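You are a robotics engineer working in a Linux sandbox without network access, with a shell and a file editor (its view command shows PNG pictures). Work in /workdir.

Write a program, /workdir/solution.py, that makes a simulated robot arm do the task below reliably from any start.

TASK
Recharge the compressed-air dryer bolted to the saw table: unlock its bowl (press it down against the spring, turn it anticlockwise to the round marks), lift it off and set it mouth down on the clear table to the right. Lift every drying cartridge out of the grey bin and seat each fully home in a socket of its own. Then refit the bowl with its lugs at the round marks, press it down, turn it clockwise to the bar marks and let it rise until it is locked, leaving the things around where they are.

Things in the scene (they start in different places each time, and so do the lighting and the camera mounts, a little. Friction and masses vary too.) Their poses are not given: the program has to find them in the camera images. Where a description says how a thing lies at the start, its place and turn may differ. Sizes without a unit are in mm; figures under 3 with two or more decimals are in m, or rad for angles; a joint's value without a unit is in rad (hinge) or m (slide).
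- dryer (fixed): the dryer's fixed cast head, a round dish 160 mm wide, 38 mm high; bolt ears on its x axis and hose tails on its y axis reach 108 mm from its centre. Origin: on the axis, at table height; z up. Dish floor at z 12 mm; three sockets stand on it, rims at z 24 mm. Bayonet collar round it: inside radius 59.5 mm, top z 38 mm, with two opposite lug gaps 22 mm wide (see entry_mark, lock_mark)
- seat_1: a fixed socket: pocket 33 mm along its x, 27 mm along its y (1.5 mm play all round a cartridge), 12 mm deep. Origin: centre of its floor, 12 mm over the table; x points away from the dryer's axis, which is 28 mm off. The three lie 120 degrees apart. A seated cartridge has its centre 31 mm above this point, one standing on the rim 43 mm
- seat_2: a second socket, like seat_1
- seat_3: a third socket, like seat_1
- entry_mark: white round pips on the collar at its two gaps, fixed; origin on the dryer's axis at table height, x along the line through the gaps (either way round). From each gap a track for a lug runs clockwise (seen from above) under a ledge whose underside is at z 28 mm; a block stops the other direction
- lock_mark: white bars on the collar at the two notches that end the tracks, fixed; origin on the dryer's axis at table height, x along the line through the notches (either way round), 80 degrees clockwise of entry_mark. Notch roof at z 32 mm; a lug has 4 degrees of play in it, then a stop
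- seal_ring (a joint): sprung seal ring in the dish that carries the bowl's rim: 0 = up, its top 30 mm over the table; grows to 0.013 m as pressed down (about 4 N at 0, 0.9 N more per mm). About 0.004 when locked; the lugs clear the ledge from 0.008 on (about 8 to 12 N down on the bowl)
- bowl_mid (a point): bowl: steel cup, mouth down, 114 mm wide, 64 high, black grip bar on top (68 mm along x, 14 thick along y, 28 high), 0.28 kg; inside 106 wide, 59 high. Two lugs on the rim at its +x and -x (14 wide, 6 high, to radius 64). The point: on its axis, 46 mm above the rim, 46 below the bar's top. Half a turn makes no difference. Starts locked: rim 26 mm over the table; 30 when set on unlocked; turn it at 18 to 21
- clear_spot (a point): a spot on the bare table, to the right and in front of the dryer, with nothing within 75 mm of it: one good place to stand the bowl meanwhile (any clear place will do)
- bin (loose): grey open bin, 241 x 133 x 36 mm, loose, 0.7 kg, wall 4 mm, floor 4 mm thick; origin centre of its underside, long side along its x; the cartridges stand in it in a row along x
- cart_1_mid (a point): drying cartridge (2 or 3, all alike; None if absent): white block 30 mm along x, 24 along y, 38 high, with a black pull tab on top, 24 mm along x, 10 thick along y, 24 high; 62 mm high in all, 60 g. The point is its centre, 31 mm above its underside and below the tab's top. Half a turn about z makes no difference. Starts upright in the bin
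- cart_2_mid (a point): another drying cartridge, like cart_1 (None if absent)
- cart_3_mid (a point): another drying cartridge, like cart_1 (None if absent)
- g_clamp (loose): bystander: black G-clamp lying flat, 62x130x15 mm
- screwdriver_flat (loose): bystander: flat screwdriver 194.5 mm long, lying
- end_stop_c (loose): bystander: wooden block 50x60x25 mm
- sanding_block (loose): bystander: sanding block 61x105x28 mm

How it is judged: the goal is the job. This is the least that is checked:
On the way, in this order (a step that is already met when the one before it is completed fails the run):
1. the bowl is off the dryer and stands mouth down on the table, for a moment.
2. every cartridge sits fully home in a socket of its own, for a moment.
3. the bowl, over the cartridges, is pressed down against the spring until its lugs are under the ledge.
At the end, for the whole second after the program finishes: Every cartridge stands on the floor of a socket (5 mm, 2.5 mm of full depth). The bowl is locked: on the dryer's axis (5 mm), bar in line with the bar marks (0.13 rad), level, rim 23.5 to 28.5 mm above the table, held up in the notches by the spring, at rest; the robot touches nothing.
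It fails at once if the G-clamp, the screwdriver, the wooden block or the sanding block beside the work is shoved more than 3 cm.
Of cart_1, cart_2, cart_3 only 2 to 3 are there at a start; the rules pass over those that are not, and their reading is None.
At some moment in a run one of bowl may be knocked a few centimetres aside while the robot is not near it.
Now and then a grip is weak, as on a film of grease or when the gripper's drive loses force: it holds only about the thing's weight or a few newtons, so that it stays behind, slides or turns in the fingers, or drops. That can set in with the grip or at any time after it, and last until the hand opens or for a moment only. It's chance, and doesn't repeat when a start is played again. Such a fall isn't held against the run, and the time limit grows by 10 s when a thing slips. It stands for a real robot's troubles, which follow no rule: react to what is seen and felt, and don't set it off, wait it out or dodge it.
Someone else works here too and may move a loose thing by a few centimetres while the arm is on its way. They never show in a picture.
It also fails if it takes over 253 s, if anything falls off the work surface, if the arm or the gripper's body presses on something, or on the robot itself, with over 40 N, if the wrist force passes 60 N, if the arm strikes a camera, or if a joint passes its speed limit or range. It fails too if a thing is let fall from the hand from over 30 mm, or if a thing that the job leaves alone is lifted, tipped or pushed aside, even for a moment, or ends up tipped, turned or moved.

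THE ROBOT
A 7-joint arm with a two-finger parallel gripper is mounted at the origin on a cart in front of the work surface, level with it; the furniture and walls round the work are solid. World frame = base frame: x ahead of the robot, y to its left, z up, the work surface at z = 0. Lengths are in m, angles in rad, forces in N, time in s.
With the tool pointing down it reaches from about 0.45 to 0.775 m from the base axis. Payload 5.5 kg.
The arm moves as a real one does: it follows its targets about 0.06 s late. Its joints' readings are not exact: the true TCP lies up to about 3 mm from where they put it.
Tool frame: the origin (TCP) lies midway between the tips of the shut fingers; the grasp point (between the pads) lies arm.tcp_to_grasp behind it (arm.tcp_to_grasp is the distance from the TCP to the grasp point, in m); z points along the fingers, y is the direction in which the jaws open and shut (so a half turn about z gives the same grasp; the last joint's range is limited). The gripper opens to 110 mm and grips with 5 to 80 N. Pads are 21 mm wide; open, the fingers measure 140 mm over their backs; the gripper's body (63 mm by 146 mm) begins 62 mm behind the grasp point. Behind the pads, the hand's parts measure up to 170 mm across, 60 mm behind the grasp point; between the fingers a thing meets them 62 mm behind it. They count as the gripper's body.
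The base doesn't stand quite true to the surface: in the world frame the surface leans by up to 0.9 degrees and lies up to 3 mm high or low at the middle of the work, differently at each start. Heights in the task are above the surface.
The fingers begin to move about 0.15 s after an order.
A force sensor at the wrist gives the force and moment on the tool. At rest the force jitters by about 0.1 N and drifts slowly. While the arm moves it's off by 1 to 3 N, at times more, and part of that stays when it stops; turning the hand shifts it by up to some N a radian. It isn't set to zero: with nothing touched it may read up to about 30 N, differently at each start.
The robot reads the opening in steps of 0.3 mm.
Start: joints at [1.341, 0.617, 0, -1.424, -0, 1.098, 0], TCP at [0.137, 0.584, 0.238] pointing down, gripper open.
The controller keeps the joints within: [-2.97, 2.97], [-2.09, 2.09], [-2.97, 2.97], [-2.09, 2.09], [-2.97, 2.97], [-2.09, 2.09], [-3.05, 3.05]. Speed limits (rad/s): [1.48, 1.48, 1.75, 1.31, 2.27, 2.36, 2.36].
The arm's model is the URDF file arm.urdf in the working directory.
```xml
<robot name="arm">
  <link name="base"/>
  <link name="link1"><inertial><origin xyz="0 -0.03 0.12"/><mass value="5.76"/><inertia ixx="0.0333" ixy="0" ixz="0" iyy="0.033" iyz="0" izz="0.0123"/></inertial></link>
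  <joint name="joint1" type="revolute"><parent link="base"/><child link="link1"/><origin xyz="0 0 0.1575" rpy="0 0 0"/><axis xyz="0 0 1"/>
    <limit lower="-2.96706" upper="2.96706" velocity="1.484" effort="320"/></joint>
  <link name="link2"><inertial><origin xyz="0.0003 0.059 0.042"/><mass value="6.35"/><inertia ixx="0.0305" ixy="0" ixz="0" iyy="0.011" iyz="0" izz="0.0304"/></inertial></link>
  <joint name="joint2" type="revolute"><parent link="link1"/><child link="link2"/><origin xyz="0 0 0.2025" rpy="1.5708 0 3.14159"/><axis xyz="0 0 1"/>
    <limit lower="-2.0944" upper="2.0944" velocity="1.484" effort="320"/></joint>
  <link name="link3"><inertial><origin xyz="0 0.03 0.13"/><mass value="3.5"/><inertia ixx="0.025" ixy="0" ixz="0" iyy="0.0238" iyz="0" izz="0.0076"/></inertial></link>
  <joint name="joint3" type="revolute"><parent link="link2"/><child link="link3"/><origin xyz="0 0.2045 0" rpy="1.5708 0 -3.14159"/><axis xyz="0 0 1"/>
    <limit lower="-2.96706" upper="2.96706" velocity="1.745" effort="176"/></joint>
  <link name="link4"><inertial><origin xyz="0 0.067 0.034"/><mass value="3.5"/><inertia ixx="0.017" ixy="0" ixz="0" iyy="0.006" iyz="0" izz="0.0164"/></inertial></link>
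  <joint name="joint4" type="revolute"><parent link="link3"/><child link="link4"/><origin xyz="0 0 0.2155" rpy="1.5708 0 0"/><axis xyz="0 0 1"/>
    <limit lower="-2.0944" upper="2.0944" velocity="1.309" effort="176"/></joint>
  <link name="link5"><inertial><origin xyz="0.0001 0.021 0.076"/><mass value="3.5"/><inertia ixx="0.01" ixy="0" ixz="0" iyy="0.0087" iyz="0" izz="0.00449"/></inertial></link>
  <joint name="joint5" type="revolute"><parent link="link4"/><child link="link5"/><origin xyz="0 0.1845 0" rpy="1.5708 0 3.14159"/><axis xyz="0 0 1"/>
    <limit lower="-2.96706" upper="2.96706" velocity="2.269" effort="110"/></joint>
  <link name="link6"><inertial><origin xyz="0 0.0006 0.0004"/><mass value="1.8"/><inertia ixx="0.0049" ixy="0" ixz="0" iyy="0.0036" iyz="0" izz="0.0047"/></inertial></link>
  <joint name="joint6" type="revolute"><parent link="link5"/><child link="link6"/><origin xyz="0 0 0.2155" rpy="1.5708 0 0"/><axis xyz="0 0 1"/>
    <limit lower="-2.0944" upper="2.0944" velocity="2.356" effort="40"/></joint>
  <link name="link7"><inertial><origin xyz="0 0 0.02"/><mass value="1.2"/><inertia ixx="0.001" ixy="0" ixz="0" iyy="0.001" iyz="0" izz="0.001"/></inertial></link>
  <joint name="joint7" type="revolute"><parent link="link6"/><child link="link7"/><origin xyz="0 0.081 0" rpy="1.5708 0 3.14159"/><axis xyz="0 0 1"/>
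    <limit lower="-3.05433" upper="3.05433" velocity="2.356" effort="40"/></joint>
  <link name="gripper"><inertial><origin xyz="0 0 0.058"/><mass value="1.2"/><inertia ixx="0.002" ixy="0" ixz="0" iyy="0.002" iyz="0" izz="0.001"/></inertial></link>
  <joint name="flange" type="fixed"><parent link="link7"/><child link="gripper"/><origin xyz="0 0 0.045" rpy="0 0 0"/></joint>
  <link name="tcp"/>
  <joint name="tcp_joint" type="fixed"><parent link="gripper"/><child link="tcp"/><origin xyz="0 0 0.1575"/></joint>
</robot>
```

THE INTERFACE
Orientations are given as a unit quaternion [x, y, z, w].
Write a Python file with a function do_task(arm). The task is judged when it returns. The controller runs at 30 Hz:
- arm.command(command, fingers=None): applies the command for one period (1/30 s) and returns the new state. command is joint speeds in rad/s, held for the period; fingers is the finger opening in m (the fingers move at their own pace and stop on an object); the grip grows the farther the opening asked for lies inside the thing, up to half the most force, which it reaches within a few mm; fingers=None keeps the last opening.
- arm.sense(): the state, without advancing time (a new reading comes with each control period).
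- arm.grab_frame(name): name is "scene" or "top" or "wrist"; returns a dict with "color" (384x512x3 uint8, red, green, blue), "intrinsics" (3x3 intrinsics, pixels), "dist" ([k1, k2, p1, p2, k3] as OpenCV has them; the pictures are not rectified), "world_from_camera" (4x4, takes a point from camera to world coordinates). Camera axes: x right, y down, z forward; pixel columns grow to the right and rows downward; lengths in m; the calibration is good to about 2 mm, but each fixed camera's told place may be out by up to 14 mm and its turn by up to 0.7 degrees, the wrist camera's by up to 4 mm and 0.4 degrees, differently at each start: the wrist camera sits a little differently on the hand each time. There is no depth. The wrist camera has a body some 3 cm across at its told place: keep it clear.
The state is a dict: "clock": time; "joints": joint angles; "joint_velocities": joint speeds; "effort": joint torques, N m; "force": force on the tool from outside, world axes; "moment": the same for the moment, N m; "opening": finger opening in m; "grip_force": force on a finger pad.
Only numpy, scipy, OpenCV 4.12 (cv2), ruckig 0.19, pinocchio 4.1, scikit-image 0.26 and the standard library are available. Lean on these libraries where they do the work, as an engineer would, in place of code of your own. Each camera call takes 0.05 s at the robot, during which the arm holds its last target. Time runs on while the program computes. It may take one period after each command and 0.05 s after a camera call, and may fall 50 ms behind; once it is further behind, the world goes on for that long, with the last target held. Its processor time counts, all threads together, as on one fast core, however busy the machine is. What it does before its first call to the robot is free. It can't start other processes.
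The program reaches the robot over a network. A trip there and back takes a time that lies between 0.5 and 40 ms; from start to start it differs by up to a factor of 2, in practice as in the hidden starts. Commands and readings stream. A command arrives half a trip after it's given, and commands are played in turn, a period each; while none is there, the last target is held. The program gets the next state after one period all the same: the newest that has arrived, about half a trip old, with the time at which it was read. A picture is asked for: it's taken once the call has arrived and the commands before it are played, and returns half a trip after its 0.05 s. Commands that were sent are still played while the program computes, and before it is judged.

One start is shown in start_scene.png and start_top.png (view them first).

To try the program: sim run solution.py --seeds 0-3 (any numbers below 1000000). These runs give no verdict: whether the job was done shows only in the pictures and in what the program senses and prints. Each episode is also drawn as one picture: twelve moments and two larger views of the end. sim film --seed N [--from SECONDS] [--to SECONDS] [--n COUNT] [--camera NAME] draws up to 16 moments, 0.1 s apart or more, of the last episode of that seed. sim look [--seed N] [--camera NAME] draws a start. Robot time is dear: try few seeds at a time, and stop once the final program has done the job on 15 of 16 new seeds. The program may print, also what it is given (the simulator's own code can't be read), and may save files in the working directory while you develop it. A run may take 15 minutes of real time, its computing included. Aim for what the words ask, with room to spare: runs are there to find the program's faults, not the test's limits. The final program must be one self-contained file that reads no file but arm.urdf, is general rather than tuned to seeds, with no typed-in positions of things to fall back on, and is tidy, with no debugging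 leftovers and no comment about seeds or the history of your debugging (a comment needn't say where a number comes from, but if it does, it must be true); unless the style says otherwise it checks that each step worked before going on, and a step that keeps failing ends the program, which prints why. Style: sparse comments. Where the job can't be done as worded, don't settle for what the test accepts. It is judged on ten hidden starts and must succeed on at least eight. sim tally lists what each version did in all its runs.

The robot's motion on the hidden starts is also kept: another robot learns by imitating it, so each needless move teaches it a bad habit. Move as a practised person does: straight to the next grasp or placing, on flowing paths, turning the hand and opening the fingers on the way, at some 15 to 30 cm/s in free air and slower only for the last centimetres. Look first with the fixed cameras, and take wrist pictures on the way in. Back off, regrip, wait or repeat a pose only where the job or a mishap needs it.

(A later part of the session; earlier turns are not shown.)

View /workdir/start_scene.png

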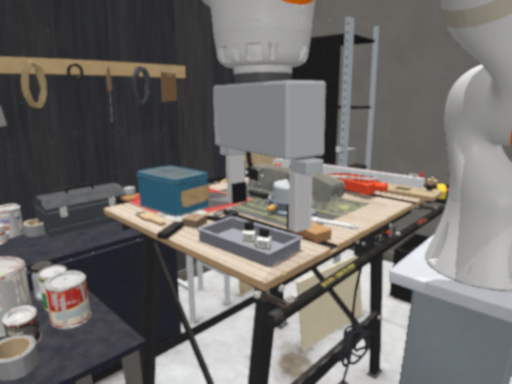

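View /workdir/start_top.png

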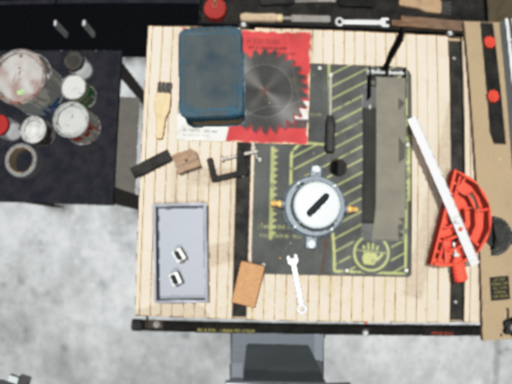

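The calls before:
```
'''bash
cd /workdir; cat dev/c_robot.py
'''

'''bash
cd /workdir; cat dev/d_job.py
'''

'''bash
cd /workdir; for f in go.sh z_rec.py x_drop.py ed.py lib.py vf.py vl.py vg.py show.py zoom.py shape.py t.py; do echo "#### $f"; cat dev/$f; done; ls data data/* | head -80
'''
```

```text


# ---------------------------------------------------------------- motion

FAST = 0.28
TCP_TO_HAND = np.diag([-1.0, 1.0, -1.0, 1.0])


class Blocked(Mishap):
    """The hand met something."""


class Loosened(Mishap):
    """The grip has just weakened, so the thing may have slid."""


class Stroke:
    """A jerk-limited move, straight unless that would pass too near the arm's base.

    Strokes that overlap in time add up to a rounded path.
    """

    def __init__(self, start, end, speed):
        self.change = change = end - start
        self.time, self.bow = 0.0, np.zeros(6)
        share = -start[:2] @ change[:2] / max(change[:2] @ change[:2], 1e-9)
        if 0.2 < share < 0.8:
            nearest = (start + share * change)[:2]
            self.bow[:2] = nearest * max(0.45 / np.linalg.norm(nearest) - 1, 0)
        sizes = np.array([np.linalg.norm(change[:3]), abs(change[3]), np.linalg.norm(change[4:])]) + 1e-6
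        plan = ruckig.InputParameter(1)
        plan.current_position, plan.target_position = [0.0], [1.0]
        plan.max_velocity = [min((speed, 1.3, 0.7) / sizes)]
        plan.max_acceleration = [min((min(8 * speed, 0.9), 4.0, 2.0) / sizes)]
        plan.max_jerk = [7 * plan.max_acceleration[0]]
        self.profile = ruckig.Trajectory(1)
        ruckig.Ruckig(1).calculate(plan, self.profile)

    def done_by(self, later):
        share = self.profile.at_time(min(self.time + later, self.profile.duration))[0][0]
        return self.change * share + self.bow * 4 * share * (1 - share)

    @property
    def time_left(self):
        return self.profile.duration - self.time


class Robot:
    """Streams joint speeds, and watches the wrist force and the grip at every step."""

    def __init__(self, arm):
        self.arm = arm
        self.model = pin.buildModelFromUrdf("arm.urdf")
        self.data = self.model.createData()
        self.tcp = self.model.getFrameId("tcp")
        self.state = arm.sense()
        self.joints = np.array(self.state["joints"])
        self.origin = numbers(self.hand)
        self.strokes = []
        self.fingers = None
        self.held_width = None
        self.loosened = self.wary = False
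        self.forces = deque([self.state["force"]], maxlen=9)
        self.jolt_limit = np.inf
        self.last_call = time.process_time()

    def forward(self, joints):
        pin.framesForwardKinematics(self.model, self.data, joints)
        return self.data.oMf[self.tcp].homogeneous @ TCP_TO_HAND

    def inverse(self, T, joints):
        for _ in range(3):
            now = self.forward(joints)
            error = np.r_[T[:3, 3] - now[:3, 3], pin.log3(T[:3, :3] @ now[:3, :3].T)]
            J = pin.computeFrameJacobian(self.model, self.data, joints, self.tcp, pin.LOCAL_WORLD_ALIGNED)
            J[:, 2] = 0  # the elbow stays up
            joints = joints + np.linalg.lstsq(J, error, rcond=1e-3)[0]
        return joints

    def can_reach(self, *poses):
        """Whether straight moves through these poses keep clear of joint limits and a straight wrist."""
        joints, path = self.joints, [numbers(T) for T in (self.goal, *poses)]
        for start, end in itertools.pairwise(path):
            for point in np.linspace(start, end, 9)[1:]:
                joints = self.inverse(pose(*point), joints)
                if np.any(abs(joints) > self.model.upperPositionLimit - 0.03) or min(-joints[3], joints[5]) < 0.25:
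                    return False
        return True

    @property
    def hand(self):
        return self.forward(np.array(self.state["joints"]))

    @property
    def goal(self):
        return pose(*(self.origin + sum(stroke.change for stroke in self.strokes)))

    def target(self, later=0.0):
        return self.origin + sum(stroke.done_by(later) for stroke in self.strokes)

    def send(self, step=DT):
        """Advance the strokes by step, or by less if a joint would be too fast."""
        most = 0.85 * self.model.velocityLimit * DT
        joints = self.inverse(pose(*self.target(step)), self.joints)
        if np.any(abs(joints) > self.model.upperPositionLimit - 0.01):
            raise Failure("the next pose is out of the arm's reach")
        change = joints - self.joints
        excess = max(abs(change) / most)
        if excess > 1:
            step, change = step / excess, change / excess
        for stroke in self.strokes:
            stroke.time += step
        self.origin = self.origin + sum(s.change for s in self.strokes if s.time_left <= 0)
        self.strokes = [s for s in self.strokes if s.time_left > 0]
        self.joints += change
        self.state = self.arm.command(change / DT, self.fingers)
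        self.last_call = time.process_time()

    def tick(self):
        self.send()
        jolt = np.linalg.norm(self.state["force"] - np.median(self.forces, axis=0))
        self.forces.append(self.state["force"])
        if jolt > self.jolt_limit:
            self.origin, self.strokes = numbers(self.hand), []
            self.send()
            self.jolt_limit = np.inf
            raise Blocked("the hand met something")
        if self.held_width is None:
            return
        if abs(self.state["opening"] - self.held_width) > 0.0015:
            self.brake()
            if self.state["opening"] < self.held_width - 0.004:
                self.held_width = None
                raise Mishap("it slipped out of the fingers")
            raise Mishap("it turned in the fingers")
        if self.state["grip_force"] < 32 and not self.loosened:
            self.loosened = True
            if self.wary:
                self.brake()
                raise Loosened("the grip weakened")

    def brake(self):
        for share in np.linspace(1, 0, 9)[1:-1]:
            self.send(DT * share)
        self.origin, self.strokes = self.target(), []

    def pace(self):
        """Keep the arm moving in the midst of a computation."""
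        if time.process_time() - self.last_call > 0.02:
            self.tick()

    def move(self, T, speed=FAST, lead=0.0, jolt=15.0):
        """Go to T and return lead seconds before arriving, so that the next move blends in."""
        self.strokes.append(Stroke(numbers(self.goal), numbers(T), speed))
        if self.jolt_limit == np.inf:
            self.forces = deque([self.state["force"]], maxlen=9)
        self.jolt_limit = jolt
        self.finish(lead)

    def finish(self, lead=0.0):
        while any(stroke.time_left > lead for stroke in self.strokes):
            self.tick()

    def touch(self, T, speed, lead=0.0, jolt=4.0):
        """Go gently towards T; tell whether something stopped the hand."""
        try:
            self.move(T, speed, lead, jolt)
        except Blocked:
            return True
        return False

    def work_fingers(self, opening, until):
        self.fingers, self.held_width, self.jolt_limit = opening, None, np.inf
        for _ in range(30):
            self.tick()
            if until(self.state):
                break

    def grip(self, width):
        self.work_fingers(max(width - 0.008, 0), lambda state: state["opening"] < width + 0.0005)
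        self.tick()
        self.tick()
        if abs(self.state["opening"] - width) > 0.0012:
            raise Mishap("the fingers did not close on it properly")
        self.held_width, self.loosened = width, False

    def release(self, opening):
        self.work_fingers(opening, lambda state: state["opening"] > opening - 0.004)

    def picture(self, name):
        frame = self.arm.grab_frame(name)
        self.state = self.arm.sense()
        self.last_call = time.process_time()
        return frame
```

```text


# ---------------------------------------------------------------- picking up what has fallen

Hold = namedtuple("Hold", "hand width")  # the hand's pose in the cartridge's frame


def cartridge_holds():
    """Ways to take a cartridge: across its tab, across its block, or end to end."""
    holds = []
    for z, jaws, width in ((0.052, pose(), 0.010), (0.052, pose(yaw=np.pi / 2), 0.024),
                           (0.023, pose(), 0.024), (0.023, pose(yaw=np.pi / 2), 0.030),
                           (0.031, pose(tilt_x=np.pi / 2), 0.062)):
        for lean, turn, depth in itertools.product(np.radians(np.arange(0, 360, 15)), (0, np.pi), (0.008, 0.002)):
            hand = pose(z=z) @ jaws @ pose(tilt_y=lean) @ pose(z=-depth, yaw=turn)
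            if z > 0.05 or lean_of(hand) > 0.6:
                holds.append(Hold(hand, width))
    return holds


def hand_points(opening):
    y = opening / MM / 2 + np.array([0, 7.5, 15])
    return np.vstack([box((-11, -4, 4, 11), np.r_[y, -y], np.arange(0, 72, 7)),
                      box(np.linspace(-32, 32, 5), np.linspace(-85, 85, 18), (72,)),
                      box((55, 75, 95), (-25, -9, 9, 25), (117, 150))])


def headroom(points, dryer, crate, cartridges):
    """How far the lowest of the points is above the table and the things on it."""
    x, y, z = apply(inv(dryer), points).T
    radius, x, y = np.hypot(x, y), abs(x), abs(y)
    ground = np.select([radius < 0.048, radius < 0.058, radius < 0.082, (x < 0.014) & (y < 0.11),
                        (x < 0.11) & (y < 0.016)], [0.024, 0.03, 0.039, 0.032, 0.02], 0)
    rooms = [z - ground]
    x, y, z = apply(inv(crate), points).T
    outside = np.maximum(abs(x) - 0.1185, abs(y) - 0.0645)
    rooms.append(z - np.select([abs(outside) < 0.005, outside < 0], [0.036, 0.004], -1))
    for T in cartridges:
        x, y, z = apply(inv(T), points).T
        rooms.append(z - np.select([(abs(x) < 0.015) & (abs(y) < 0.008), (abs(x) < 0.018) & (abs(y) < 0.015)],
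                                   [0.062, 0.038], -1))
    return np.min(rooms)


# ---------------------------------------------------------------- the job

NOW = np.inf  # as a lead: start the move and return at once
OPEN = 0.026  # added to a grip's width
BOTTOMED, PRESSED, LOCKED, CARRIED = 0.017, 0.019, 0.026, 0.1  # heights of the bowl's rim
TRIES = 7


class Job:
    def __init__(self, arm):
        self.robot = Robot(arm)
        self.told_mount = self.mount = None  # the wrist camera on the hand
        self.top_shift = np.eye(4)  # the top camera's error
        self.dryer = self.bowl = self.spot = None
        self.held = None  # the held thing in the hand's frame
        self.stray = None  # where to look for a thing after a mishap
        self.waiting, self.seated, self.free_sockets = [], [], []
        self.bin_place = self.bin_top = self.bin_view = None

    # ---- seeing

    def top_view(self):
        frame = self.robot.picture("top")
        return View(frame, self.top_shift @ frame["world_from_camera"])

    def wrist_view(self):
        frame = self.robot.picture("wrist")
        hand = frame["world_from_camera"] @ inv(self.told_mount)
        return View(frame, hand @ self.mount, placed(hand, hand_shape(self.robot.state["opening"])))

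    def fit(self, views, parts, guess, spread, **options):
        return fit(views, parts, guess, np.array(spread), self.robot.pace, **options)

    def ranked(self, view, parts, guesses):
        def score(T):
            self.robot.pace()
            return -likeness(view, parts, T)
        return sorted(guesses, key=score)

    def level(self, x, y, height, yaw):
        """The pose that stands square on the table's plane, this high above it."""
        normal, centre = self.dryer[:3, 2], self.dryer[:3, 3]
        z = centre[2] - normal[:2] @ (np.array([x, y]) - centre[:2]) / normal[2]
        return pose(x, y, z + height, yaw, *numbers(self.dryer)[4:])

    def height(self, T):
        return (inv(self.dryer) @ T)[2, 3]

    def calibrate(self, frame, opening):
        """Find how the wrist camera really sits, from the finger pads in its picture."""
        view, shape = View(frame, self.told_mount), pads(opening)
        shifts = np.arange(-4, 5, 2) * MM
        guess = self.ranked(view, shape, [pose(x, y) for x in shifts for y in shifts])[0]
        found = self.fit([view], shape, guess, [0.003] * 3 + [0.004] * 3,
                         reaches=(8, 5, 3, 2), frame=pose(*self.told_mount[:3, 3]))
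        if found.support < 0.6:
            raise Failure("the wrist camera does not show the finger pads")
        self.mount = inv(found.pose) @ self.told_mount

    def locate(self, view, thing, near, height_spread=0.0012):
        """The upright thing nearest to where it is expected, or None."""
        for guess in sorted(find_grips(view, thing, near, 0.07), key=lambda T: apart(T, near))[:3]:
            guess = self.ranked(view, thing.shape, [guess @ pose(yaw=turn) for turn in (0, -0.25, 0.25)])[0]
            found = self.fit([view], thing.shape, guess, [0.006, 0.006, height_spread, 0.15, 0.002, 0.002],
                             reaches=(7, 4, 2))
            if found.support > 0.55:
                return facing(found.pose, yaw_of(near))
        return None

    def measure_dryer(self, view, spread):
        guess = self.ranked(view, MARKS, [self.dryer @ pose(yaw=turn) for turn in np.arange(-2, 3) * spread[3]])[0]
        found = self.fit([view], MARKS, guess, spread)
        if found.support < 0.5:
            return False
        self.dryer = found.pose
        return True

    def measure_hold(self, view, thing):
        """Update where the thing sits in the fingers, in which it may have slid or swung."""
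        hand = view.camera @ inv(self.mount)
        pivot = hand @ pose(z=0.01)
        slid, self.robot.loosened = self.robot.loosened, False
        spread = [0.0015, 0.0002, 0.001, 0.003, 0.003, 0.008]
        fits = [] if slid else [self.fit([view], thing.shape, hand @ self.held, spread, frame=pivot)]
        if slid or fits[0].support < 0.65:
            slides = np.arange(0.002, thing.top - thing.shoulder - 0.002, 0.0025) + thing.shoulder
            guesses = [pivot @ pose(tilt_y=swing) @ pose(self.held[0, 3], 0, -0.01 - slide)
                       for slide in slides for swing in np.arange(-6, 7) * 0.07]
            spread = [0.003, 0.0002, 0.003, 0.003, 0.003, 0.06]
            fits += [self.fit([view], thing.shape, guess, spread, frame=pivot)
                     for guess in self.ranked(view, thing.shape, guesses)[:3]]
        found = max(fits, key=lambda found: found.support)
        if found.support < 0.5:
            raise Mishap("it sits askew in the fingers")
        self.held = inv(hand) @ found.pose

    def find_stray(self, thing):
        """Look for a thing near where it was lost: first from high up, then from close by."""
        robot, middle = self.robot, pose(z=thing.top / 2)
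        others = [] if thing is BOWL else self.waiting + self.seated
        spread = [0.01, 0.01, 0.015, 0.25, 0.25, 0.25]

        def look(hand):
            robot.move(hand, lead=0.05)
            view = self.wrist_view()
            for T in others:
                view.block(placed(T, thing.shape))
            return view

        def refine(views, guesses):
            fits = [self.fit(views, thing.shape, T, spread, reaches=(9, 6, 4, 2), frame=pose(*(T @ middle)[:3, 3]))
                    for T in guesses]
            return sorted((found for found in fits if -0.005 < self.height(found.pose @ middle) < 0.15
                           and all(apart(found.pose @ middle, T) > 0.018 for T in others)),
                          key=lambda found: -found.support)

        robot.fingers = 0.08
        for shift in ((0, 0), (0, 0.09), (0, -0.09), (0.09, 0), (-0.07, 0)):
            near = self.level(*self.stray[:2, 3] + shift, 0, yaw_of(robot.goal))
            vantage = near @ pose(-0.045, 0, thing.top + 0.105)
            if not robot.can_reach(vantage):
                continue
            far = look(vantage)
            guesses = self.ranked(far, thing.shape, stray_guesses(far, thing, near, 0.075, robot.pace))
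            fits = refine([far], guesses[:8])
            if not fits or fits[0].support < 0.5:
                continue
            centre = fits[0].pose @ middle
            above = self.level(*centre[:2, 3], max(self.height(centre) + thing.top / 2 + 0.04, 0.1), yaw_of(near))
            views = [far, look(above @ pose(-0.012))]
            fits = refine(views, [found.pose for found in fits[:4]])
            if fits and fits[0].support > 0.55:
                return fits[0].pose
        raise Failure(f"the {thing.name} is nowhere to be seen")

    def find_bin(self):
        guess = bin_from_above(self.bin_top, self.bin_place)
        shifts = np.arange(-0.045, 0.046, 0.003)
        for moves in ([pose(y=d, yaw=a) for d in shifts for a in np.arange(-4, 5) * 0.025], [pose(d) for d in shifts]):
            guess = self.ranked(self.bin_view, BIN, [guess] + [guess @ move for move in moves])[0]
        return self.fit([self.bin_view], BIN, guess, [0.003, 0.003, 0.001, 0.03, 0.001, 0.001]).pose

    # ---- moving

    def swoop(self, over, under):
        """Fly to one pose, round the corner towards one below it, and take a picture on the way."""
        self.robot.move(over, lead=0.35)
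        self.robot.move(under, speed=0.08, lead=NOW)
        for _ in range(7):
            self.robot.tick()
        return self.wrist_view()

    def rise(self, height, lead):
        """Take the fingertips straight up to this height."""
        goal = self.robot.goal
        if self.height(goal) < height:
            self.robot.move(pose(*self.dryer[:3, 2] * (height - self.height(goal))) @ goal, lead=lead)

    def approach(self, thing, guess, **options):
        """Come down over a thing that stands about at guess; return its pose and the picture."""
        self.stray = guess
        self.robot.fingers = thing.width + OPEN
        view = self.swoop(guess @ pose(z=thing.top + 0.055), guess @ pose(z=thing.top + 0.016))
        found = self.locate(view, thing, guess, **options)
        if found is not None and apart(found, guess) > 0.03:
            self.robot.move(found @ pose(z=thing.top + 0.02), lead=0.12)
            view = self.wrist_view()
            found = self.locate(view, thing, found, **options)
        if found is None:
            raise Mishap("it is not where it was")
        return found, view

    def grasp(self, thing, T):
        """Take the thing at T by its grip."""
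        robot = self.robot
        self.stray, self.held = T, pose(z=-thing.shoulder - thing.gap)
        robot.fingers = thing.width + OPEN
        if apart(robot.goal, T) > 0.007 or abs(yaw_of(robot.goal) - yaw_of(T)) > 0.2:
            robot.move(T @ pose(z=thing.top + 0.014), lead=0.22)
        robot.move(T @ inv(self.held), speed=0.1, lead=0.1, jolt=8)
        robot.grip(thing.width)

    def carry(self, thing, place, travel, near, on_view=None):
        """Lift the held thing, fly it over place() and bring it down until it is near above that."""
        robot = self.robot

        def hand_at(height):
            return place() @ pose(z=height) @ inv(self.held)

        self.rise(self.height(hand_at(travel)), lead=0.4)
        robot.move(hand_at(travel), lead=0.35)
        view = self.swoop(robot.goal, robot.goal if robot.loosened else hand_at(max(near + 0.035, travel - 0.04)))
        for _ in range(3):
            self.measure_hold(view, thing)
            if on_view:
                on_view(view)
            try:
                robot.loosened = robot.state["grip_force"] < 32
                robot.wary = True
                if apart(robot.goal, hand_at(0)) > 0.004:
                    robot.move(hand_at((inv(place()) @ robot.goal @ self.held)[2, 3]), lead=0.1)
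                return robot.move(hand_at(near), speed=0.1, lead=0.12, jolt=8)
            except Loosened:
                view = self.wrist_view()
            finally:
                robot.wary = False
        raise Mishap("it keeps sliding in the fingers")

    def set_down(self, place):
        """Lower the held thing the last millimetres on to place, and let go."""
        robot = self.robot
        if not robot.touch(place @ pose(z=-0.025) @ inv(self.held), 0.008) and not robot.loosened:
            raise Mishap("it did not meet the table")
        robot.release(robot.held_width + 0.014)

    # ---- the bowl

    def in_collar(self, bowl):
        return apart(bowl, self.dryer) < 0.005 and self.height(bowl) < 0.034 and lean_of(bowl) < 0.06

    def on_dryer(self, rim, turn):
        return self.dryer @ pose(z=rim, yaw=turn)

    def move_bowl(self, rim, turn, **options):
        self.robot.move(self.on_dryer(rim, turn) @ inv(self.held), **options)

    def take_bowl(self):
        self.bowl = facing(self.bowl, yaw_of(self.dryer))
        if lean_of(self.bowl) > 0.75:
            raise Failure("the bowl has fallen on its side")
        self.grasp(BOWL, self.bowl)

    def press_and_turn(self, turn):
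        robot = self.robot
        start = yaw_of(inv(self.dryer) @ robot.goal)
        self.move_bowl(PRESSED, start, speed=0.025, lead=0.1, jolt=12)
        if robot.loosened:
            robot.touch(robot.goal @ pose(z=-0.025), 0.008, jolt=7)
            self.held[2, 3] = BOTTOMED - self.height(robot.goal)
            self.move_bowl(PRESSED, start, speed=0.02, jolt=np.inf)
        self.move_bowl(PRESSED, turn, lead=0.05, jolt=12)

    def park_bowl(self):
        place = self.level(*self.spot, 0, yaw_of(self.robot.goal))
        self.carry(BOWL, lambda: place, CARRIED, 0.005)
        self.set_down(place)
        self.bowl = place

    def remove_bowl(self):
        if self.stray is not None:
            self.bowl = self.find_stray(BOWL)
        if np.linalg.norm(self.bowl[:2, 3] - self.spot) > 0.03 or lean_of(self.bowl) > 0.04:
            self.take_bowl()
            if self.in_collar(self.bowl) and self.height(self.bowl) < 0.028:
                self.press_and_turn(ENTRY)
                self.move_bowl(0.025, ENTRY, speed=0.012, lead=0.15, jolt=6)
            self.park_bowl()
            if self.robot.loosened:
                raise Mishap("it may have slid as it was set down")

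    def refit_bowl(self):
        robot = self.robot
        if self.stray is not None:
            self.bowl = self.find_stray(BOWL)
        else:
            self.bowl, _ = self.approach(BOWL, facing(self.bowl, yaw_of(self.dryer) + ENTRY), height_spread=0.002)
        self.take_bowl()
        if not self.in_collar(self.bowl):
            self.carry(BOWL, lambda: self.on_dryer(0, ENTRY), CARRIED, 0.042)
            self.move_bowl(0.035, ENTRY, speed=0.012, lead=0.2, jolt=5)
        self.press_and_turn(LOCK)
        robot.touch(self.on_dryer(LOCKED - 0.0015, LOCK) @ inv(self.held), 0.012, lead=0.05, jolt=6)
        robot.release(BOWL.width + 0.014)
        self.rise(LOCKED + BOWL.top + 0.04, lead=0)
        bowl = self.locate(self.wrist_view(), BOWL, self.on_dryer(LOCKED, LOCK), height_spread=0.004)
        error = None if bowl is None else numbers(inv(self.on_dryer(LOCKED, LOCK)) @ bowl)
        if error is None or np.any(abs(error[:4]) > (0.004, 0.004, 0.0022, 0.09)):
            raise Mishap("it has not locked")

    # ---- the cartridges

    def take_stock(self):
        """While the hand draws back from a placing, see from above what is left to do."""
        top = self.top_view()
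        self.rise(self.height(self.robot.goal) + 0.046, lead=NOW)
        if not self.seated:
            self.free_sockets = find_sockets(top, self.dryer)
        found = cartridges_from_above(top, self.bin_place, 0.17)
        if len(self.waiting) <= len(found) <= len(self.free_sockets):
            self.waiting = found
        if self.waiting:
            self.bin_top = top
        elif (bowl := bowl_from_above(top, self.bowl, 0.09)) is not None:
            self.bowl = bowl
        self.robot.finish(0.28)

    def socket_of(self, cartridge):
        for socket in self.free_sockets:
            error = numbers(inv(self.dryer @ socket) @ cartridge)
            if np.all(abs(error[:3]) < 0.003) and abs(half_wrap(error[3])) < 0.15 and lean_of(cartridge) < 0.1:
                return socket
        return None

    def count_seated(self, socket):
        self.free_sockets = [other for other in self.free_sockets if other is not socket]
        self.seated.append(self.dryer @ socket)

    def clearest(self, options, crate, width_of):
        """The first option whose hand pose is within reach and clear of everything, else the roomiest."""
        rooms = []
        for hand, option in options:
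            points = hand_points(width_of(option) + 0.012)
            room = min(headroom(apply(hand @ pose(z=back), points), self.dryer, crate, self.waiting + self.seated)
                       for back in (0, 0.015, 0.03))
            if room > -0.004 and self.robot.can_reach(pose(z=0.06) @ hand, hand, hand @ pose(z=0.05)):
                if room > 0.0015:
                    return option
                rooms.append((room, option))
        if not rooms:
            raise Failure("the fingers cannot get at a fallen cartridge")
        return max(rooms, key=lambda pair: pair[0])[1]

    def put_in_bin(self, crate):
        """Stand the held cartridge in the bin; if it is held too far from upright, lay it there."""
        robot = self.robot
        upright = lean_of(self.held) < 0.9
        if upright:
            rest = np.eye(4)
        else:
            sides = [pose(z=half) @ pose(yaw=spin, tilt_y=np.pi / 2) @ pose(z=-0.031) for spin, half in
                     zip(np.arange(4) * np.pi / 2, (0.015, 0.012) * 2)]
            rest = min(sides, key=lambda T: lean_of(T @ inv(self.held)))
        places = [crate @ pose(x, 0, 0.004, yaw) @ rest for x in (0, -0.035, 0.035, -0.07, 0.07)
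                  for yaw in np.radians(np.arange(0, 360, 30))]
        places = [T for T in places if all(apart(T @ pose(z=0.031), other) > 0.06 for other in self.waiting)]

        def effort(T):
            hand = T @ inv(self.held)
            outward = (hand if upright else T)[:2, 2] @ T[:2, 3] / np.linalg.norm(T[:2, 3])
            return abs(yaw_of(hand)) + 3 * abs(outward) + 10 * apart(T, crate)

        self.rise(0.14, lead=0.1)
        place = self.clearest([(T @ inv(self.held), T) for T in sorted(places, key=effort)], crate,
                              lambda _: robot.held_width)
        hand = place @ inv(self.held)
        robot.move(pose(z=0.09) @ hand, lead=0.3)
        robot.move(pose(z=0.025 if robot.loosened else 0.008) @ hand, speed=0.1, lead=0.12, jolt=8)
        robot.touch(pose(z=-0.012) @ hand, 0.01)
        robot.release(robot.held_width + 0.012)
        robot.move(robot.goal @ pose(z=0.05), speed=0.15, lead=0.2)
        self.stray = place @ pose(z=0.031)

    def pick_up_stray(self):
        """Get a cartridge that has gone astray into the hand by its tab, or at least nearer to that."""
        robot = self.robot
        cartridge = self.find_stray(CARTRIDGE)
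        self.stray = cartridge @ pose(z=0.031)
        if (socket := self.socket_of(cartridge)) is not None:
            return self.count_seated(socket)
        crate = self.find_bin()
        by_tab = [Hold(pose(z=CARTRIDGE.shoulder + CARTRIDGE.gap, yaw=turn), CARTRIDGE.width) for turn in (0, np.pi)]

        def effort(hold):
            hand, slant = cartridge @ hold.hand, lean_of(hold.hand)
            return (0 if any(hold is h for h in by_tab) else 10 if slant < 0.9 else 20) + 2 * lean_of(hand) + abs(yaw_of(hand))

        holds = [hold for hold in by_tab + cartridge_holds() if lean_of(cartridge @ hold.hand) < 0.85]
        hold = self.clearest([(cartridge @ h.hand, h) for h in sorted(holds, key=effort)], crate, lambda h: h.width)
        hand, self.held = cartridge @ hold.hand, inv(hold.hand)
        robot.fingers = hold.width + 0.012
        robot.move(hand @ pose(z=0.055), lead=0.2)
        robot.move(hand @ pose(z=0.025), speed=0.1, lead=0.15)
        robot.touch(hand, 0.015, jolt=5)
        robot.grip(hold.width)
        robot.move(pose(z=0.012) @ robot.goal, speed=0.03, lead=0.15, jolt=10)
        if not any(hold is h for h in by_tab):
            self.put_in_bin(crate)

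    def seat_cartridge(self):
        robot, count = self.robot, len(self.seated)
        if self.stray is None:
            guess = self.waiting.pop(int(np.argmin([apart(T, self.dryer) for T in self.waiting])))
            cartridge, self.bin_view = self.approach(CARTRIDGE, facing(guess, 0))
            self.grasp(CARTRIDGE, cartridge)
        for _ in range(4):
            if robot.held_width is None and len(self.seated) == count:
                self.rise(0.1, lead=0.2)
                self.pick_up_stray()
        if len(self.seated) > count:
            return
        if robot.held_width is None:
            raise Mishap("it will not stand up")

        yaw = yaw_of(robot.goal) / 2
        socket = min(self.free_sockets, key=lambda T: abs(half_wrap(yaw_of(self.dryer @ T) - yaw)))

        def seat():
            return facing(self.dryer @ socket, yaw)

        def check_dryer(view):
            for T in self.seated + [view.camera @ inv(self.mount) @ self.held]:
                view.block(placed(T, CARTRIDGE.shape))
            self.measure_dryer(view, [0.0005, 0.0005, 0.0001, 0.003, 0.003, 0.003])

        self.carry(CARTRIDGE, seat, 0.078, 0.016, check_dryer)
        if not robot.touch(seat() @ pose(z=0.0035) @ inv(self.held), 0.013, lead=0.15):
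            robot.touch(seat() @ pose(z=-0.004) @ inv(self.held), 0.007)
        if self.height(robot.goal @ self.held) > 0.021 and not robot.loosened:
            raise Mishap("it does not enter the socket")
        robot.release(CARTRIDGE.width + 0.014)
        view = self.wrist_view()
        found = self.fit([view], CARTRIDGE.shape, seat(), [0.001, 0.001, 0.001, 0.04, 0.005, 0.005])
        if found.support < 0.6 or self.socket_of(found.pose) is None:
            raise Mishap("it is not fully home")
        self.count_seated(socket)

    # ---- the whole

    def survey(self):
        """Look from above, fly to the bowl and measure the dryer on the way down."""
        robot = self.robot
        top, frame = self.top_view(), robot.picture("wrist")
        self.told_mount, opening = inv(robot.hand) @ frame["world_from_camera"], robot.state["opening"]
        bowl = bowl_from_above(top, pose(0.6, 0, LOCKED), 0.3)
        if bowl is None:
            raise Failure("the bowl is not to be seen")
        bowl = facing(bowl, LOCK)
        robot.fingers = BOWL.width + OPEN
        robot.move(bowl @ pose(z=BOWL.top + 0.055), lead=NOW)
        self.calibrate(frame, opening)
        cartridges = cartridges_from_above(top, pose(0.55, 0, 0.004), 0.45)
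        if not cartridges:
            raise Failure("no cartridge is to be seen")
        robot.pace()
        spot = clear_spot(top, bowl @ pose(z=-LOCKED))

        self.bowl, view = self.approach(BOWL, bowl, height_spread=0.004)
        self.stray = None
        self.dryer = self.bowl @ pose(z=-LOCKED, yaw=-LOCK)
        view.block(placed(self.bowl, [CUP]))
        if not self.measure_dryer(view, [0.002, 0.002, 0.001, 0.035, 0.007, 0.007]):
            raise Failure("the marks on the dryer are not to be seen")
        self.bowl = self.level(*self.bowl[:2, 3], LOCKED, yaw_of(self.bowl))
        shift = (self.bowl - bowl)[:2, 3]
        self.top_shift, self.spot, self.bin_top = pose(*shift), spot + shift, top
        top.camera = self.top_shift @ top.camera
        self.waiting = [self.level(*T[:2, 3] + shift, 0.004, yaw_of(T)) for T in cartridges]
        self.bin_place = self.level(*np.mean(self.waiting, axis=0)[:2, 3], 0.004, 0)

    def free_hand(self, thing):
        """After a mishap: put down what is still held, open the fingers and back away."""
        robot = self.robot
        if robot.held_width is not None:
            if thing is CARTRIDGE:
                self.put_in_bin(self.find_bin())
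            elif not self.in_collar(robot.goal @ self.held):
                self.park_bowl()
        if apart(robot.goal, self.stray) > 0.06 or thing is BOWL:
            self.stray = robot.goal
        robot.release(max(robot.state["opening"], thing.width) + 0.012)
        self.rise(thing.top + 0.06, lead=0.2)

    def persist(self, step, thing):
        self.stray = None
        for attempt in range(TRIES):
            try:
                if attempt:
                    self.free_hand(thing)
                return step()
            except Mishap as mishap:
                print(f"{self.robot.state['clock']:.1f} s, {thing.name}: {mishap}")
        raise Failure(f"{TRIES} tries with the {thing.name} went wrong")

    def run(self):
        self.survey()
        self.persist(self.remove_bowl, BOWL)
        self.take_stock()
        while self.waiting:
            self.persist(self.seat_cartridge, CARTRIDGE)
            self.take_stock()
        if len(self.seated) < 2:
            raise Failure("only one cartridge was to be found")
        self.persist(self.refit_bowl, BOWL)


def do_task(arm):
    job = Job(arm)
    try:
        job.run()
        print(f"Done: {len(job.seated)} cartridges seated and the bowl locked.")
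    except (Failure, Mishap) as reason:
        print(f"Stopped: {reason}.")
```

```text
#### go.sh
#!/bin/bash
# usage: go.sh seeds [extra.py]
cd /workdir
cat dev/a_vision.py dev/b_find.py dev/c_robot.py dev/d_job.py > dev/cand.py
cat dev/cand.py dev/z_rec.py $2 > dev/_run.py
sim run dev/_run.py --seeds $1 > dev/o.txt 2>&1
python3 - <<'P'
import re,os
t=open('dev/o.txt').read()
for blk in re.split(r'(?m)^(?=seed \d+: )',t):
    m=re.match(r'seed (\d+)',blk); k=re.search(r'id (\d+)',blk)
    if m and k and os.path.exists('data/r_%s.pkl'%k[1]): os.rename('data/r_%s.pkl'%k[1],'data/run%s.pkl'%m[1])
P
if [ -z "$Q" ]; then cat dev/o.txt; else grep -v -E ' #[0-9]+ | id [0-9]|printed:' dev/o.txt; fi
#### z_rec.py


# ======== dev recorder
import pickle, traceback, sys
np.set_printoptions(precision=1, suppress=True, linewidth=200)
class Rec:
    def __init__(s, arm): s.arm=arm; s.log=[]; s.frames=[]; s.fits=[]; s.id=time.time_ns(); s.st=None; s.job=None
    def sense(s): s.st=s.arm.sense(); return s.st
    def command(s,v,f=None):
        if FAULT: f=FAULT(s,f)
        s.st=s.arm.command(v,f); r=s.job.robot; s.log.append((r.target(),f,s.st,r.held_width)); return s.st
    def grab_frame(s,n):
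        f=s.arm.grab_frame(n); s.frames.append(dict(f,name=n,tag='%.1f'%s.st['clock'],st=s.st)); f['idx']=len(s.frames)-1; return f
FAULT=None
_do=do_task; _fit=fit; _vi=View.__init__; _ji=Job.__init__
def do_task(arm):
    global fit, REC
    rec=REC=Rec(arm); print('id',rec.id)
    def vi(s,frame,*a,**k): _vi(s,frame,*a,**k); s.idx=frame['idx']
    def ji(s,a): rec.job=s; _ji(s,a)
    View.__init__=vi; Job.__init__=ji
    def fit(views,parts,guess,spread,pace,**k):
        t=rec.st['clock']; r=_fit(views,parts,guess,spread,pace,**k); fr=sys._getframe(1)
        while fr.f_code.co_name in('fit','refine','<listcomp>','<genexpr>','<lambda>'): fr=fr.f_back
        who=fr.f_code.co_name
        rec.fits.append(dict(who=who,views=[(v.idx,v.camera.copy(),np.packbits(v.hidden)) for v in views],parts=[tuple(p) for p in parts],guess=guess,spread=spread,k=k,pose=r.pose,support=r.support))
        print('%5.1f +%.2f #%d %s f%s s=%.2f'%(t,rec.st['clock']-t,len(rec.fits)-1,who,[v.idx for v in views],r.support),'d',numbers(inv(guess)@r.pose)*1e3,'->',numbers(r.pose)*1e3)
        return r
    try: _do(rec)
    except BaseException: traceback.print_exc(file=sys.stdout)
    finally:
        j=rec.job; w=[(l[2]['clock'],l[2]['grip_force']) for l in rec.log if l[3] and l[2]['grip_force']<32]
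        ev=[]
        for t,g in w:
            if ev and t-ev[-1][1]<.3: ev[-1][1]=t; ev[-1][2].append(g)
            else: ev.append([t,t,[g]])
        print('end %.1f'%rec.st['clock'],'weak:',['%.1f-%.1f med %.0f'%(a,b,np.median(g)) for a,b,g in ev])
        pickle.dump((rec.frames,rec.log,rec.fits,dict(mount=j.mount,told=j.told_mount,dryer=j.dryer,shift=j.top_shift)),open('data/r_%d.pkl'%rec.id,'wb'))
#### x_drop.py
import random
_S=dict(n=0,armed=None,until=-1,prev=None,done=set())
def FAULT(rec,f):
    j=rec.job; r=j.robot; t=rec.st['clock']
    if t<_S['until']: return _S['w']+.002
    if r.held_width==.010 and len(j.seated) not in _S['done']:
        y=r.target()[1]
        if _S['armed'] is None: _S['armed']=y+random.uniform(.02,1.03)*(j.dryer[1,3]-y)
        if y<_S['armed']:
            _S.update(until=t+.25,armed=None,w=r.held_width); _S['done'].add(len(j.seated)); print('%.1f INJECT drop at'%t,r.target()*1e3)
    else: _S['armed']=None
    return f
#### ed.py
def rep(name,*pairs):
    p='/workdir/dev/%s.py'%name; s=open(p).read()
    for a,b in zip(pairs[::2],pairs[1::2]):
        assert s.count(a)==1,(s.count(a),a); s=s.replace(a,b)
    open(p,'w').write(s)
#### lib.py
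import pickle,sys,os
os.environ['OMP_NUM_THREADS']='1'
exec(''.join(open('dev/%s.py'%n).read() for n in ('a_vision','b_find','c_robot','d_job')))
np.set_printoptions(precision=1,suppress=True,linewidth=200)
def load(seed): return pickle.load(open('data/run%s.pkl'%seed,'rb'))
def views_of(F,f):
    V=[]
    for i,cam,h in f['views']:
        v=View(F[i],cam); v.hidden=np.unpackbits(h).reshape(384,512); V.append(v)
    return V
def draw(v,parts,T,size=480,label='',pad=15):
    parts=[Part(*p) for p in parts]; uv=v.project(apply(T,np.vstack([p.points for p in parts])))
    lo,hi=np.clip(uv.min(0),0,512),np.clip(uv.max(0),0,512); c=(lo+hi)/2; w=max(hi-lo)+2*pad; k=size/w; o=c-w/2
    im=cv2.warpAffine((255*(v.colour[...,::-1]/255.)**.8).astype('u1'),np.array([[k,0,-o[0]*k],[0,k,-o[1]*k]]),(size,size),flags=cv2.INTER_CUBIC)
    ol=v.outline(parts,T,2)
    for p,e,s in zip(v.project(apply(T,ol.points)),ol.edges,ol.strength):
        cv2.circle(im,tuple(((p-o)*k*16).astype(int).tolist()),20,(0,255,0),-1,cv2.LINE_AA,4)
        if s>.08: cv2.circle(im,tuple(((e-o)*k*16).astype(int).tolist()),14,(0,0,255),-1,cv2.LINE_AA,4)
    cv2.putText(im,label,(3,14),0,.5,(255,255,0),1); return im
def sheet(ims,n=4):
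    while len(ims)%n: ims.append(ims[0]*0)
    cv2.imwrite('pics/m.png',np.vstack([np.hstack(ims[i:i+n]) for i in range(0,len(ims),n)]))
#### vf.py
exec(open('dev/lib.py').read())
ims=[]
for a in sys.argv[1:]:
    s,ids=a.split(':'); F,L,fits,_=load(s)
    for i in ids.split(','):
        f=fits[int(i)]; ims.append(draw(views_of(F,f)[-1],f['parts'],f['pose'],label='%s #%s %s %.2f'%(s,i,f['who'],f['support'])))
sheet(ims)
#### vl.py
exec(open('dev/lib.py').read())
F,L,*_=load(sys.argv[1]); a,b=map(float,sys.argv[2:4]); st=int(sys.argv[4]) if len(sys.argv)>4 else 1
R=[l for l in L if a<=l[2]['clock']<=b][::st]; f0=R[0][2]['force']; m0=R[0][2]['moment']
for x,g,s,h in R: print('%.2f'%s['clock'],x*1e3,'F',s['force']-f0,'M',(s['moment']-m0)*10,'cmd %.1f op %.1f g %.1f'%((g or 0)*1e3,s['opening']*1e3,s['grip_force']))
#### vg.py
exec(open('dev/lib.py').read())
for seed in sys.argv[1:]:
    F,L,*_=load(seed); last=None; print('seed',seed)
    for x,g,s,h in L:
        k=(h, round(s['opening']*1e3,1), round(s['grip_force']/4)) if h else None
        if k!=last: print('  %.2f z%.0f'%(s['clock'],x[2]*1e3),'op %.1f g %.1f'%(s['opening']*1e3,s['grip_force']) if k else 'free',end='\n' if not k else ';')
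        last=k
#### show.py
import pickle,cv2,sys,numpy as np
F,L=pickle.load(open(sys.argv[1],'rb'))[:2]
idx=[int(a) for a in sys.argv[2:]] or range(len(F))
ims=[]
for i in idx:
    im=F[i]['color'][...,::-1].copy(); cv2.putText(im,'%d %s'%(i,F[i].get('tag','')),(5,15),0,.5,(0,0,255)); ims.append(im)
if len(ims)<=4: ims=[cv2.resize(i,None,fx=1.75,fy=1.75,interpolation=cv2.INTER_CUBIC) for i in ims]; n=2
else: n=3 if len(ims)<=12 else 4
while len(ims)%n: ims.append(ims[0]*0)
cv2.imwrite('pics/m.png',np.vstack([np.hstack(ims[i:i+n]) for i in range(0,len(ims),n)]))
#### zoom.py
import pickle,cv2,sys,numpy as np
F=pickle.load(open(sys.argv[1],'rb'))[0]
ims=[]
for a in sys.argv[2:]:
    i,x,y,w=[int(v) for v in a.split(',')]
    im=F[i]['color'][y:y+w,x:x+w,::-1]
    im=(255*(im/255.)**.7).astype('u1')
    ims.append(cv2.resize(im,(760,760),interpolation=cv2.INTER_CUBIC))
while len(ims)%2: ims.append(ims[0]*0)
cv2.imwrite('pics/m.png',np.vstack([np.hstack(ims[i:i+2]) for i in range(0,len(ims),2)]))
#### shape.py
exec(open('dev/lib.py').read())
np.set_printoptions(precision=2)
def sdist(uv,e):
    h=cv2.convexHull(uv.astype('f4'),returnPoints=False)[:,0]; a=uv[h]; d=np.roll(a,-1,0)-a; L=np.hypot(*d.T); k=L>1e-3
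    n=d[k,::-1]*(1,-1)/L[k,None]; return (e@n.T-(a[k]*n).sum(1)).max(1)
def shapefit(items,make,s0,ssig):
    # items: (view,T,spread,frame)
    s0=np.array(s0,float); ssig=np.array(ssig,float); s=s0.copy(); U=[np.zeros(6) for _ in items]
    def TT(it,u): return it[3]@pose(*(u*it[2]))@inv(it[3])@it[1]
    for reach in (5,3,2,2):
        parts=make(s); obs=[]
        for it,u in zip(items,U):
            o=[]
            for k,p in enumerate(parts):
                if p.shade is None: o.append(np.zeros((0,2))); continue
                ol=it[0].outline([q._replace(shade=None) for q in parts[:k]]+[p],TT(it,u),reach); o.append(ol.edges[ol.strength>.08])
            obs.append(o)
        def r1(parts,it,u,o): return np.concatenate([sdist(it[0].project(apply(TT(it,u),p.points)),e) for p,e in zip(parts,o) if len(e)])
        for _ in range(3):
            parts=make(s); dparts=[make(s+ssig*.02*np.eye(len(s))[j]) for j in range(len(s))]
            rows=[];rhs=[];n=len(s)+6*len(items); allr=[]
            for i,(it,u,o) in enumerate(zip(items,U,obs)):
                r=r1(parts,it,u,o); J=np.zeros((len(r),n)); allr.append(r)
                for j in range(len(s)): J[:,j]=(r1(dparts[j],it,u,o)-r)/.02
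                for j in range(6): J[:,len(s)+6*i+j]=(r1(parts,it,u+.01*np.eye(6)[j],o)-r)/.01
                w=1/np.sqrt(1+(r/(reach/4))**2); rows.append(J*w[:,None]); rhs.append(-r*w)
            rows.append(np.eye(n)); rhs.append(-np.r_[(s-s0)/ssig,np.concatenate(U)])
            d=np.linalg.lstsq(np.vstack(rows),np.concatenate(rhs),rcond=None)[0]
            s=s+d[:len(s)]*ssig; U=[u+d[len(s)+6*i:][:6] for i,u in enumerate(U)]
    print('shape',s,'med',np.median(abs(np.concatenate(allr))))
    return s,[TT(it,u) for it,u in zip(items,U)]
def collect(kind):
    items=[]
    for seed in (1,2,4):
        F,L,fits,info=pickle.load(open('data/probe/run%d.pkl'%seed,'rb'))
        for i,f in enumerate(fits):
            isb=len(f['parts'])==3
            if f['who']=='locate' and 'truez' in f and isb==(kind=='bowl'):
                T=f['pose'].copy(); T[2,3]=f['truez']; v=views_of(F,f)[0]; T[:2,3]+=(T[2,3]-f['pose'][2,3])*(v.camera[:2,3]-T[:2,3])/(v.camera[2,3]-T[2,3]-.05)
                items.append((v,T,np.array([.005,.005,.00001,.1,.004,.004]),pose(*T[:3,3])))
            if f['who']=='measure_hold' and isb==(kind=='bowl'):
                v=views_of(F,f)[0]; h=v.camera@inv(info['mount'])
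                items.append((v,h@pose(z=-.066 if isb else -.044),np.array([.002,.0003,.00001,.003,.003,.005]),h))
    return items
if __name__=='__main__':
    def bowl(s):
        cup=np.vstack([disc(s[5],s[6],corners=48),disc(s[7],64,corners=48)])
        return [Part(rounded_box(*s[:5]),DARK,True),Part(cup,EITHER),Part(np.vstack([cup,disc(s[8],s[9],corners=48)]),EITHER,True)]
    it=collect('bowl'); s,Ts=shapefit(it,bowl,[34.3,7.5,64.5,92.2,6,57,57,53,57,0],[1,1,3,2,2,1,4,3,1,3])
    ims=[draw(i[0],bowl(s),T) for i,T in zip(it,Ts)][:8]
    for i,T in zip(it,Ts): print(numbers(inv(i[1])@T)*1e3)
    def cart(s):
        return [Part(rounded_box(*s[:5]),DARK,True),Part(rounded_box(*s[5:10]),EITHER),Part(rounded_box(15,12,24,38,2.5),None,True),Part(rounded_box(s[5],s[6],s[10],s[10]+8,s[9])*[1,1,0]+[0,0,s[10]*MM],DARK)]
    it=collect('cart'); s,Ts=shapefit(it,cart,[12.2,5.1,38.3,62,3.3,15,12,0,38,2.5,12],[1,1,2,2,1,1,1,2,2,1,2])
    for i,T in zip(it,Ts): print(numbers(inv(i[1])@T)*1e3)
    ims+=[draw(i[0],cart(s),T) for i,T in zip(it,Ts)][::2][:8]
    sheet(ims)
#### t.py
__name__='x'
exec(open('dev/shape.py').read())
def cart(s):
    return [TAB,BLOCK]+[Part(box((s[0]*k,),(-s[2],s[2]),(s[4],s[5])),DARK,face=(k,0,0)) for k in (1,-1)]+[Part(box((-s[3],s[3]),(s[1]*k,),(s[4],s[5])),DARK,face=(0,k,0)) for k in (1,-1)]+[Part(box((x*s[6]-s[7],x*s[6]+s[7]),(s[8]*k,),(s[9],s[10])),DARK,face=(0,k,0)) for x in (-1.5,-.5,.5,1.5) for k in (1,-1)]
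items=[]
for name,ids in (('5a',(37,50)),('6a',(14,28,39,71))):
    F,L,fits,info=pickle.load(open('data/drop/%s.pkl'%name,'rb'))
    for i in ids:
        f=fits[i]; V=views_of(F,f); c=pose(*apply(f['pose'],np.array([0,0,.031])))
        rs=[fit(V,CARTRIDGE.shape,c@pose(0,0,0,0,a,b)@inv(c)@f['pose'],np.array([.01,.01,.01,.2,.2,.2]),lambda:0,reaches=(9,6,4,2),frame=c) for a in (-.2,0,.2) for b in (-.2,0,.2)]
        r=max(rs,key=lambda r:r.support); print(name,i,[round(r.support,2) for r in rs],numbers(r.pose)*1e3,lean_of(r.pose))
        for v in V: items.append((v,r.pose,np.array([.0005,.0005,.0003,.01,.01,.01]),c))
items+=collect('cart')
s,Ts=shapefit(items,cart,[15.2,12.2,12,15,12.5,15.3,6,1.2,11.7,19,33],[.5,.5,1,1,1,1,.5,.5,.5,1,1])
ims=[draw(i[0],cart(s),T) for i,T in zip(items,Ts)]; ims=ims[1:12:2]+ims[12:14]
items=[]
F,L,fits,info=pickle.load(open('data/drop/5a.pkl','rb'))
def binp(s): return [Part(box((-s[0],s[0]),(-s[1],s[1]),(s[2],)),EITHER)]
P=fits[41]['pose']
for i in (41,45,50,68,76):
    v=views_of(F,fits[i])[-1]; pl=v.plan(P@pose(z=.036),.14,.09,.0005); ims.append(cv2.resize(np.pad(pl.colour[...,::-1],((100,100),(0,0),(0,0))),(480,480)))
    for k in (-120,-110,110,120): cv2.line(ims[-1],(int(240+k*480/280),0),(int(240+k*480/280),479),(0,0,255))
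    for k in (-60,60): cv2.line(ims[-1],(0,int(240+k*480/280)),(479,int(240+k*480/280)),(0,0,255))
sheet(ims[:12])
data/p1.pkl
data/p2.pkl
data/run0.pkl
data/run1.pkl
data/run2.pkl
data/run3.pkl
data/run4.pkl
data/run5.pkl
data/run6.pkl
data/s00.pkl
data/s01.pkl
data/s02.pkl
data/s03.pkl
data/s04.pkl
data/s05.pkl
data/s06.pkl
data/s07.pkl
data/s08.pkl
data/s09.pkl
data/s10.pkl
data/s11.pkl
data/s12.pkl
data/s13.pkl
data/s14.pkl
data/s15.pkl
data/s16.pkl
data/s17.pkl
data/s18.pkl
data/s19.pkl
data/s20.pkl
data/s21.pkl
data/s22.pkl
data/s23.pkl

data:
drop
p1.pkl
p2.pkl
probe
run0.pkl
run1.pkl
run2.pkl
run3.pkl
run4.pkl
run5.pkl
run6.pkl
s00.pkl
s01.pkl
s02.pkl
s03.pkl
s04.pkl
s05.pkl
s06.pkl
s07.pkl
s08.pkl
s09.pkl
s10.pkl
s11.pkl
s12.pkl
s13.pkl
s14.pkl
s15.pkl
s16.pkl
s17.pkl
s18.pkl
s19.pkl
s20.pkl
s21.pkl
s22.pkl
s23.pkl

data/drop:
5a.pkl
6a.pkl

data/probe:
run1.pkl
run2.pkl
run3.pkl
run4.pkl
```

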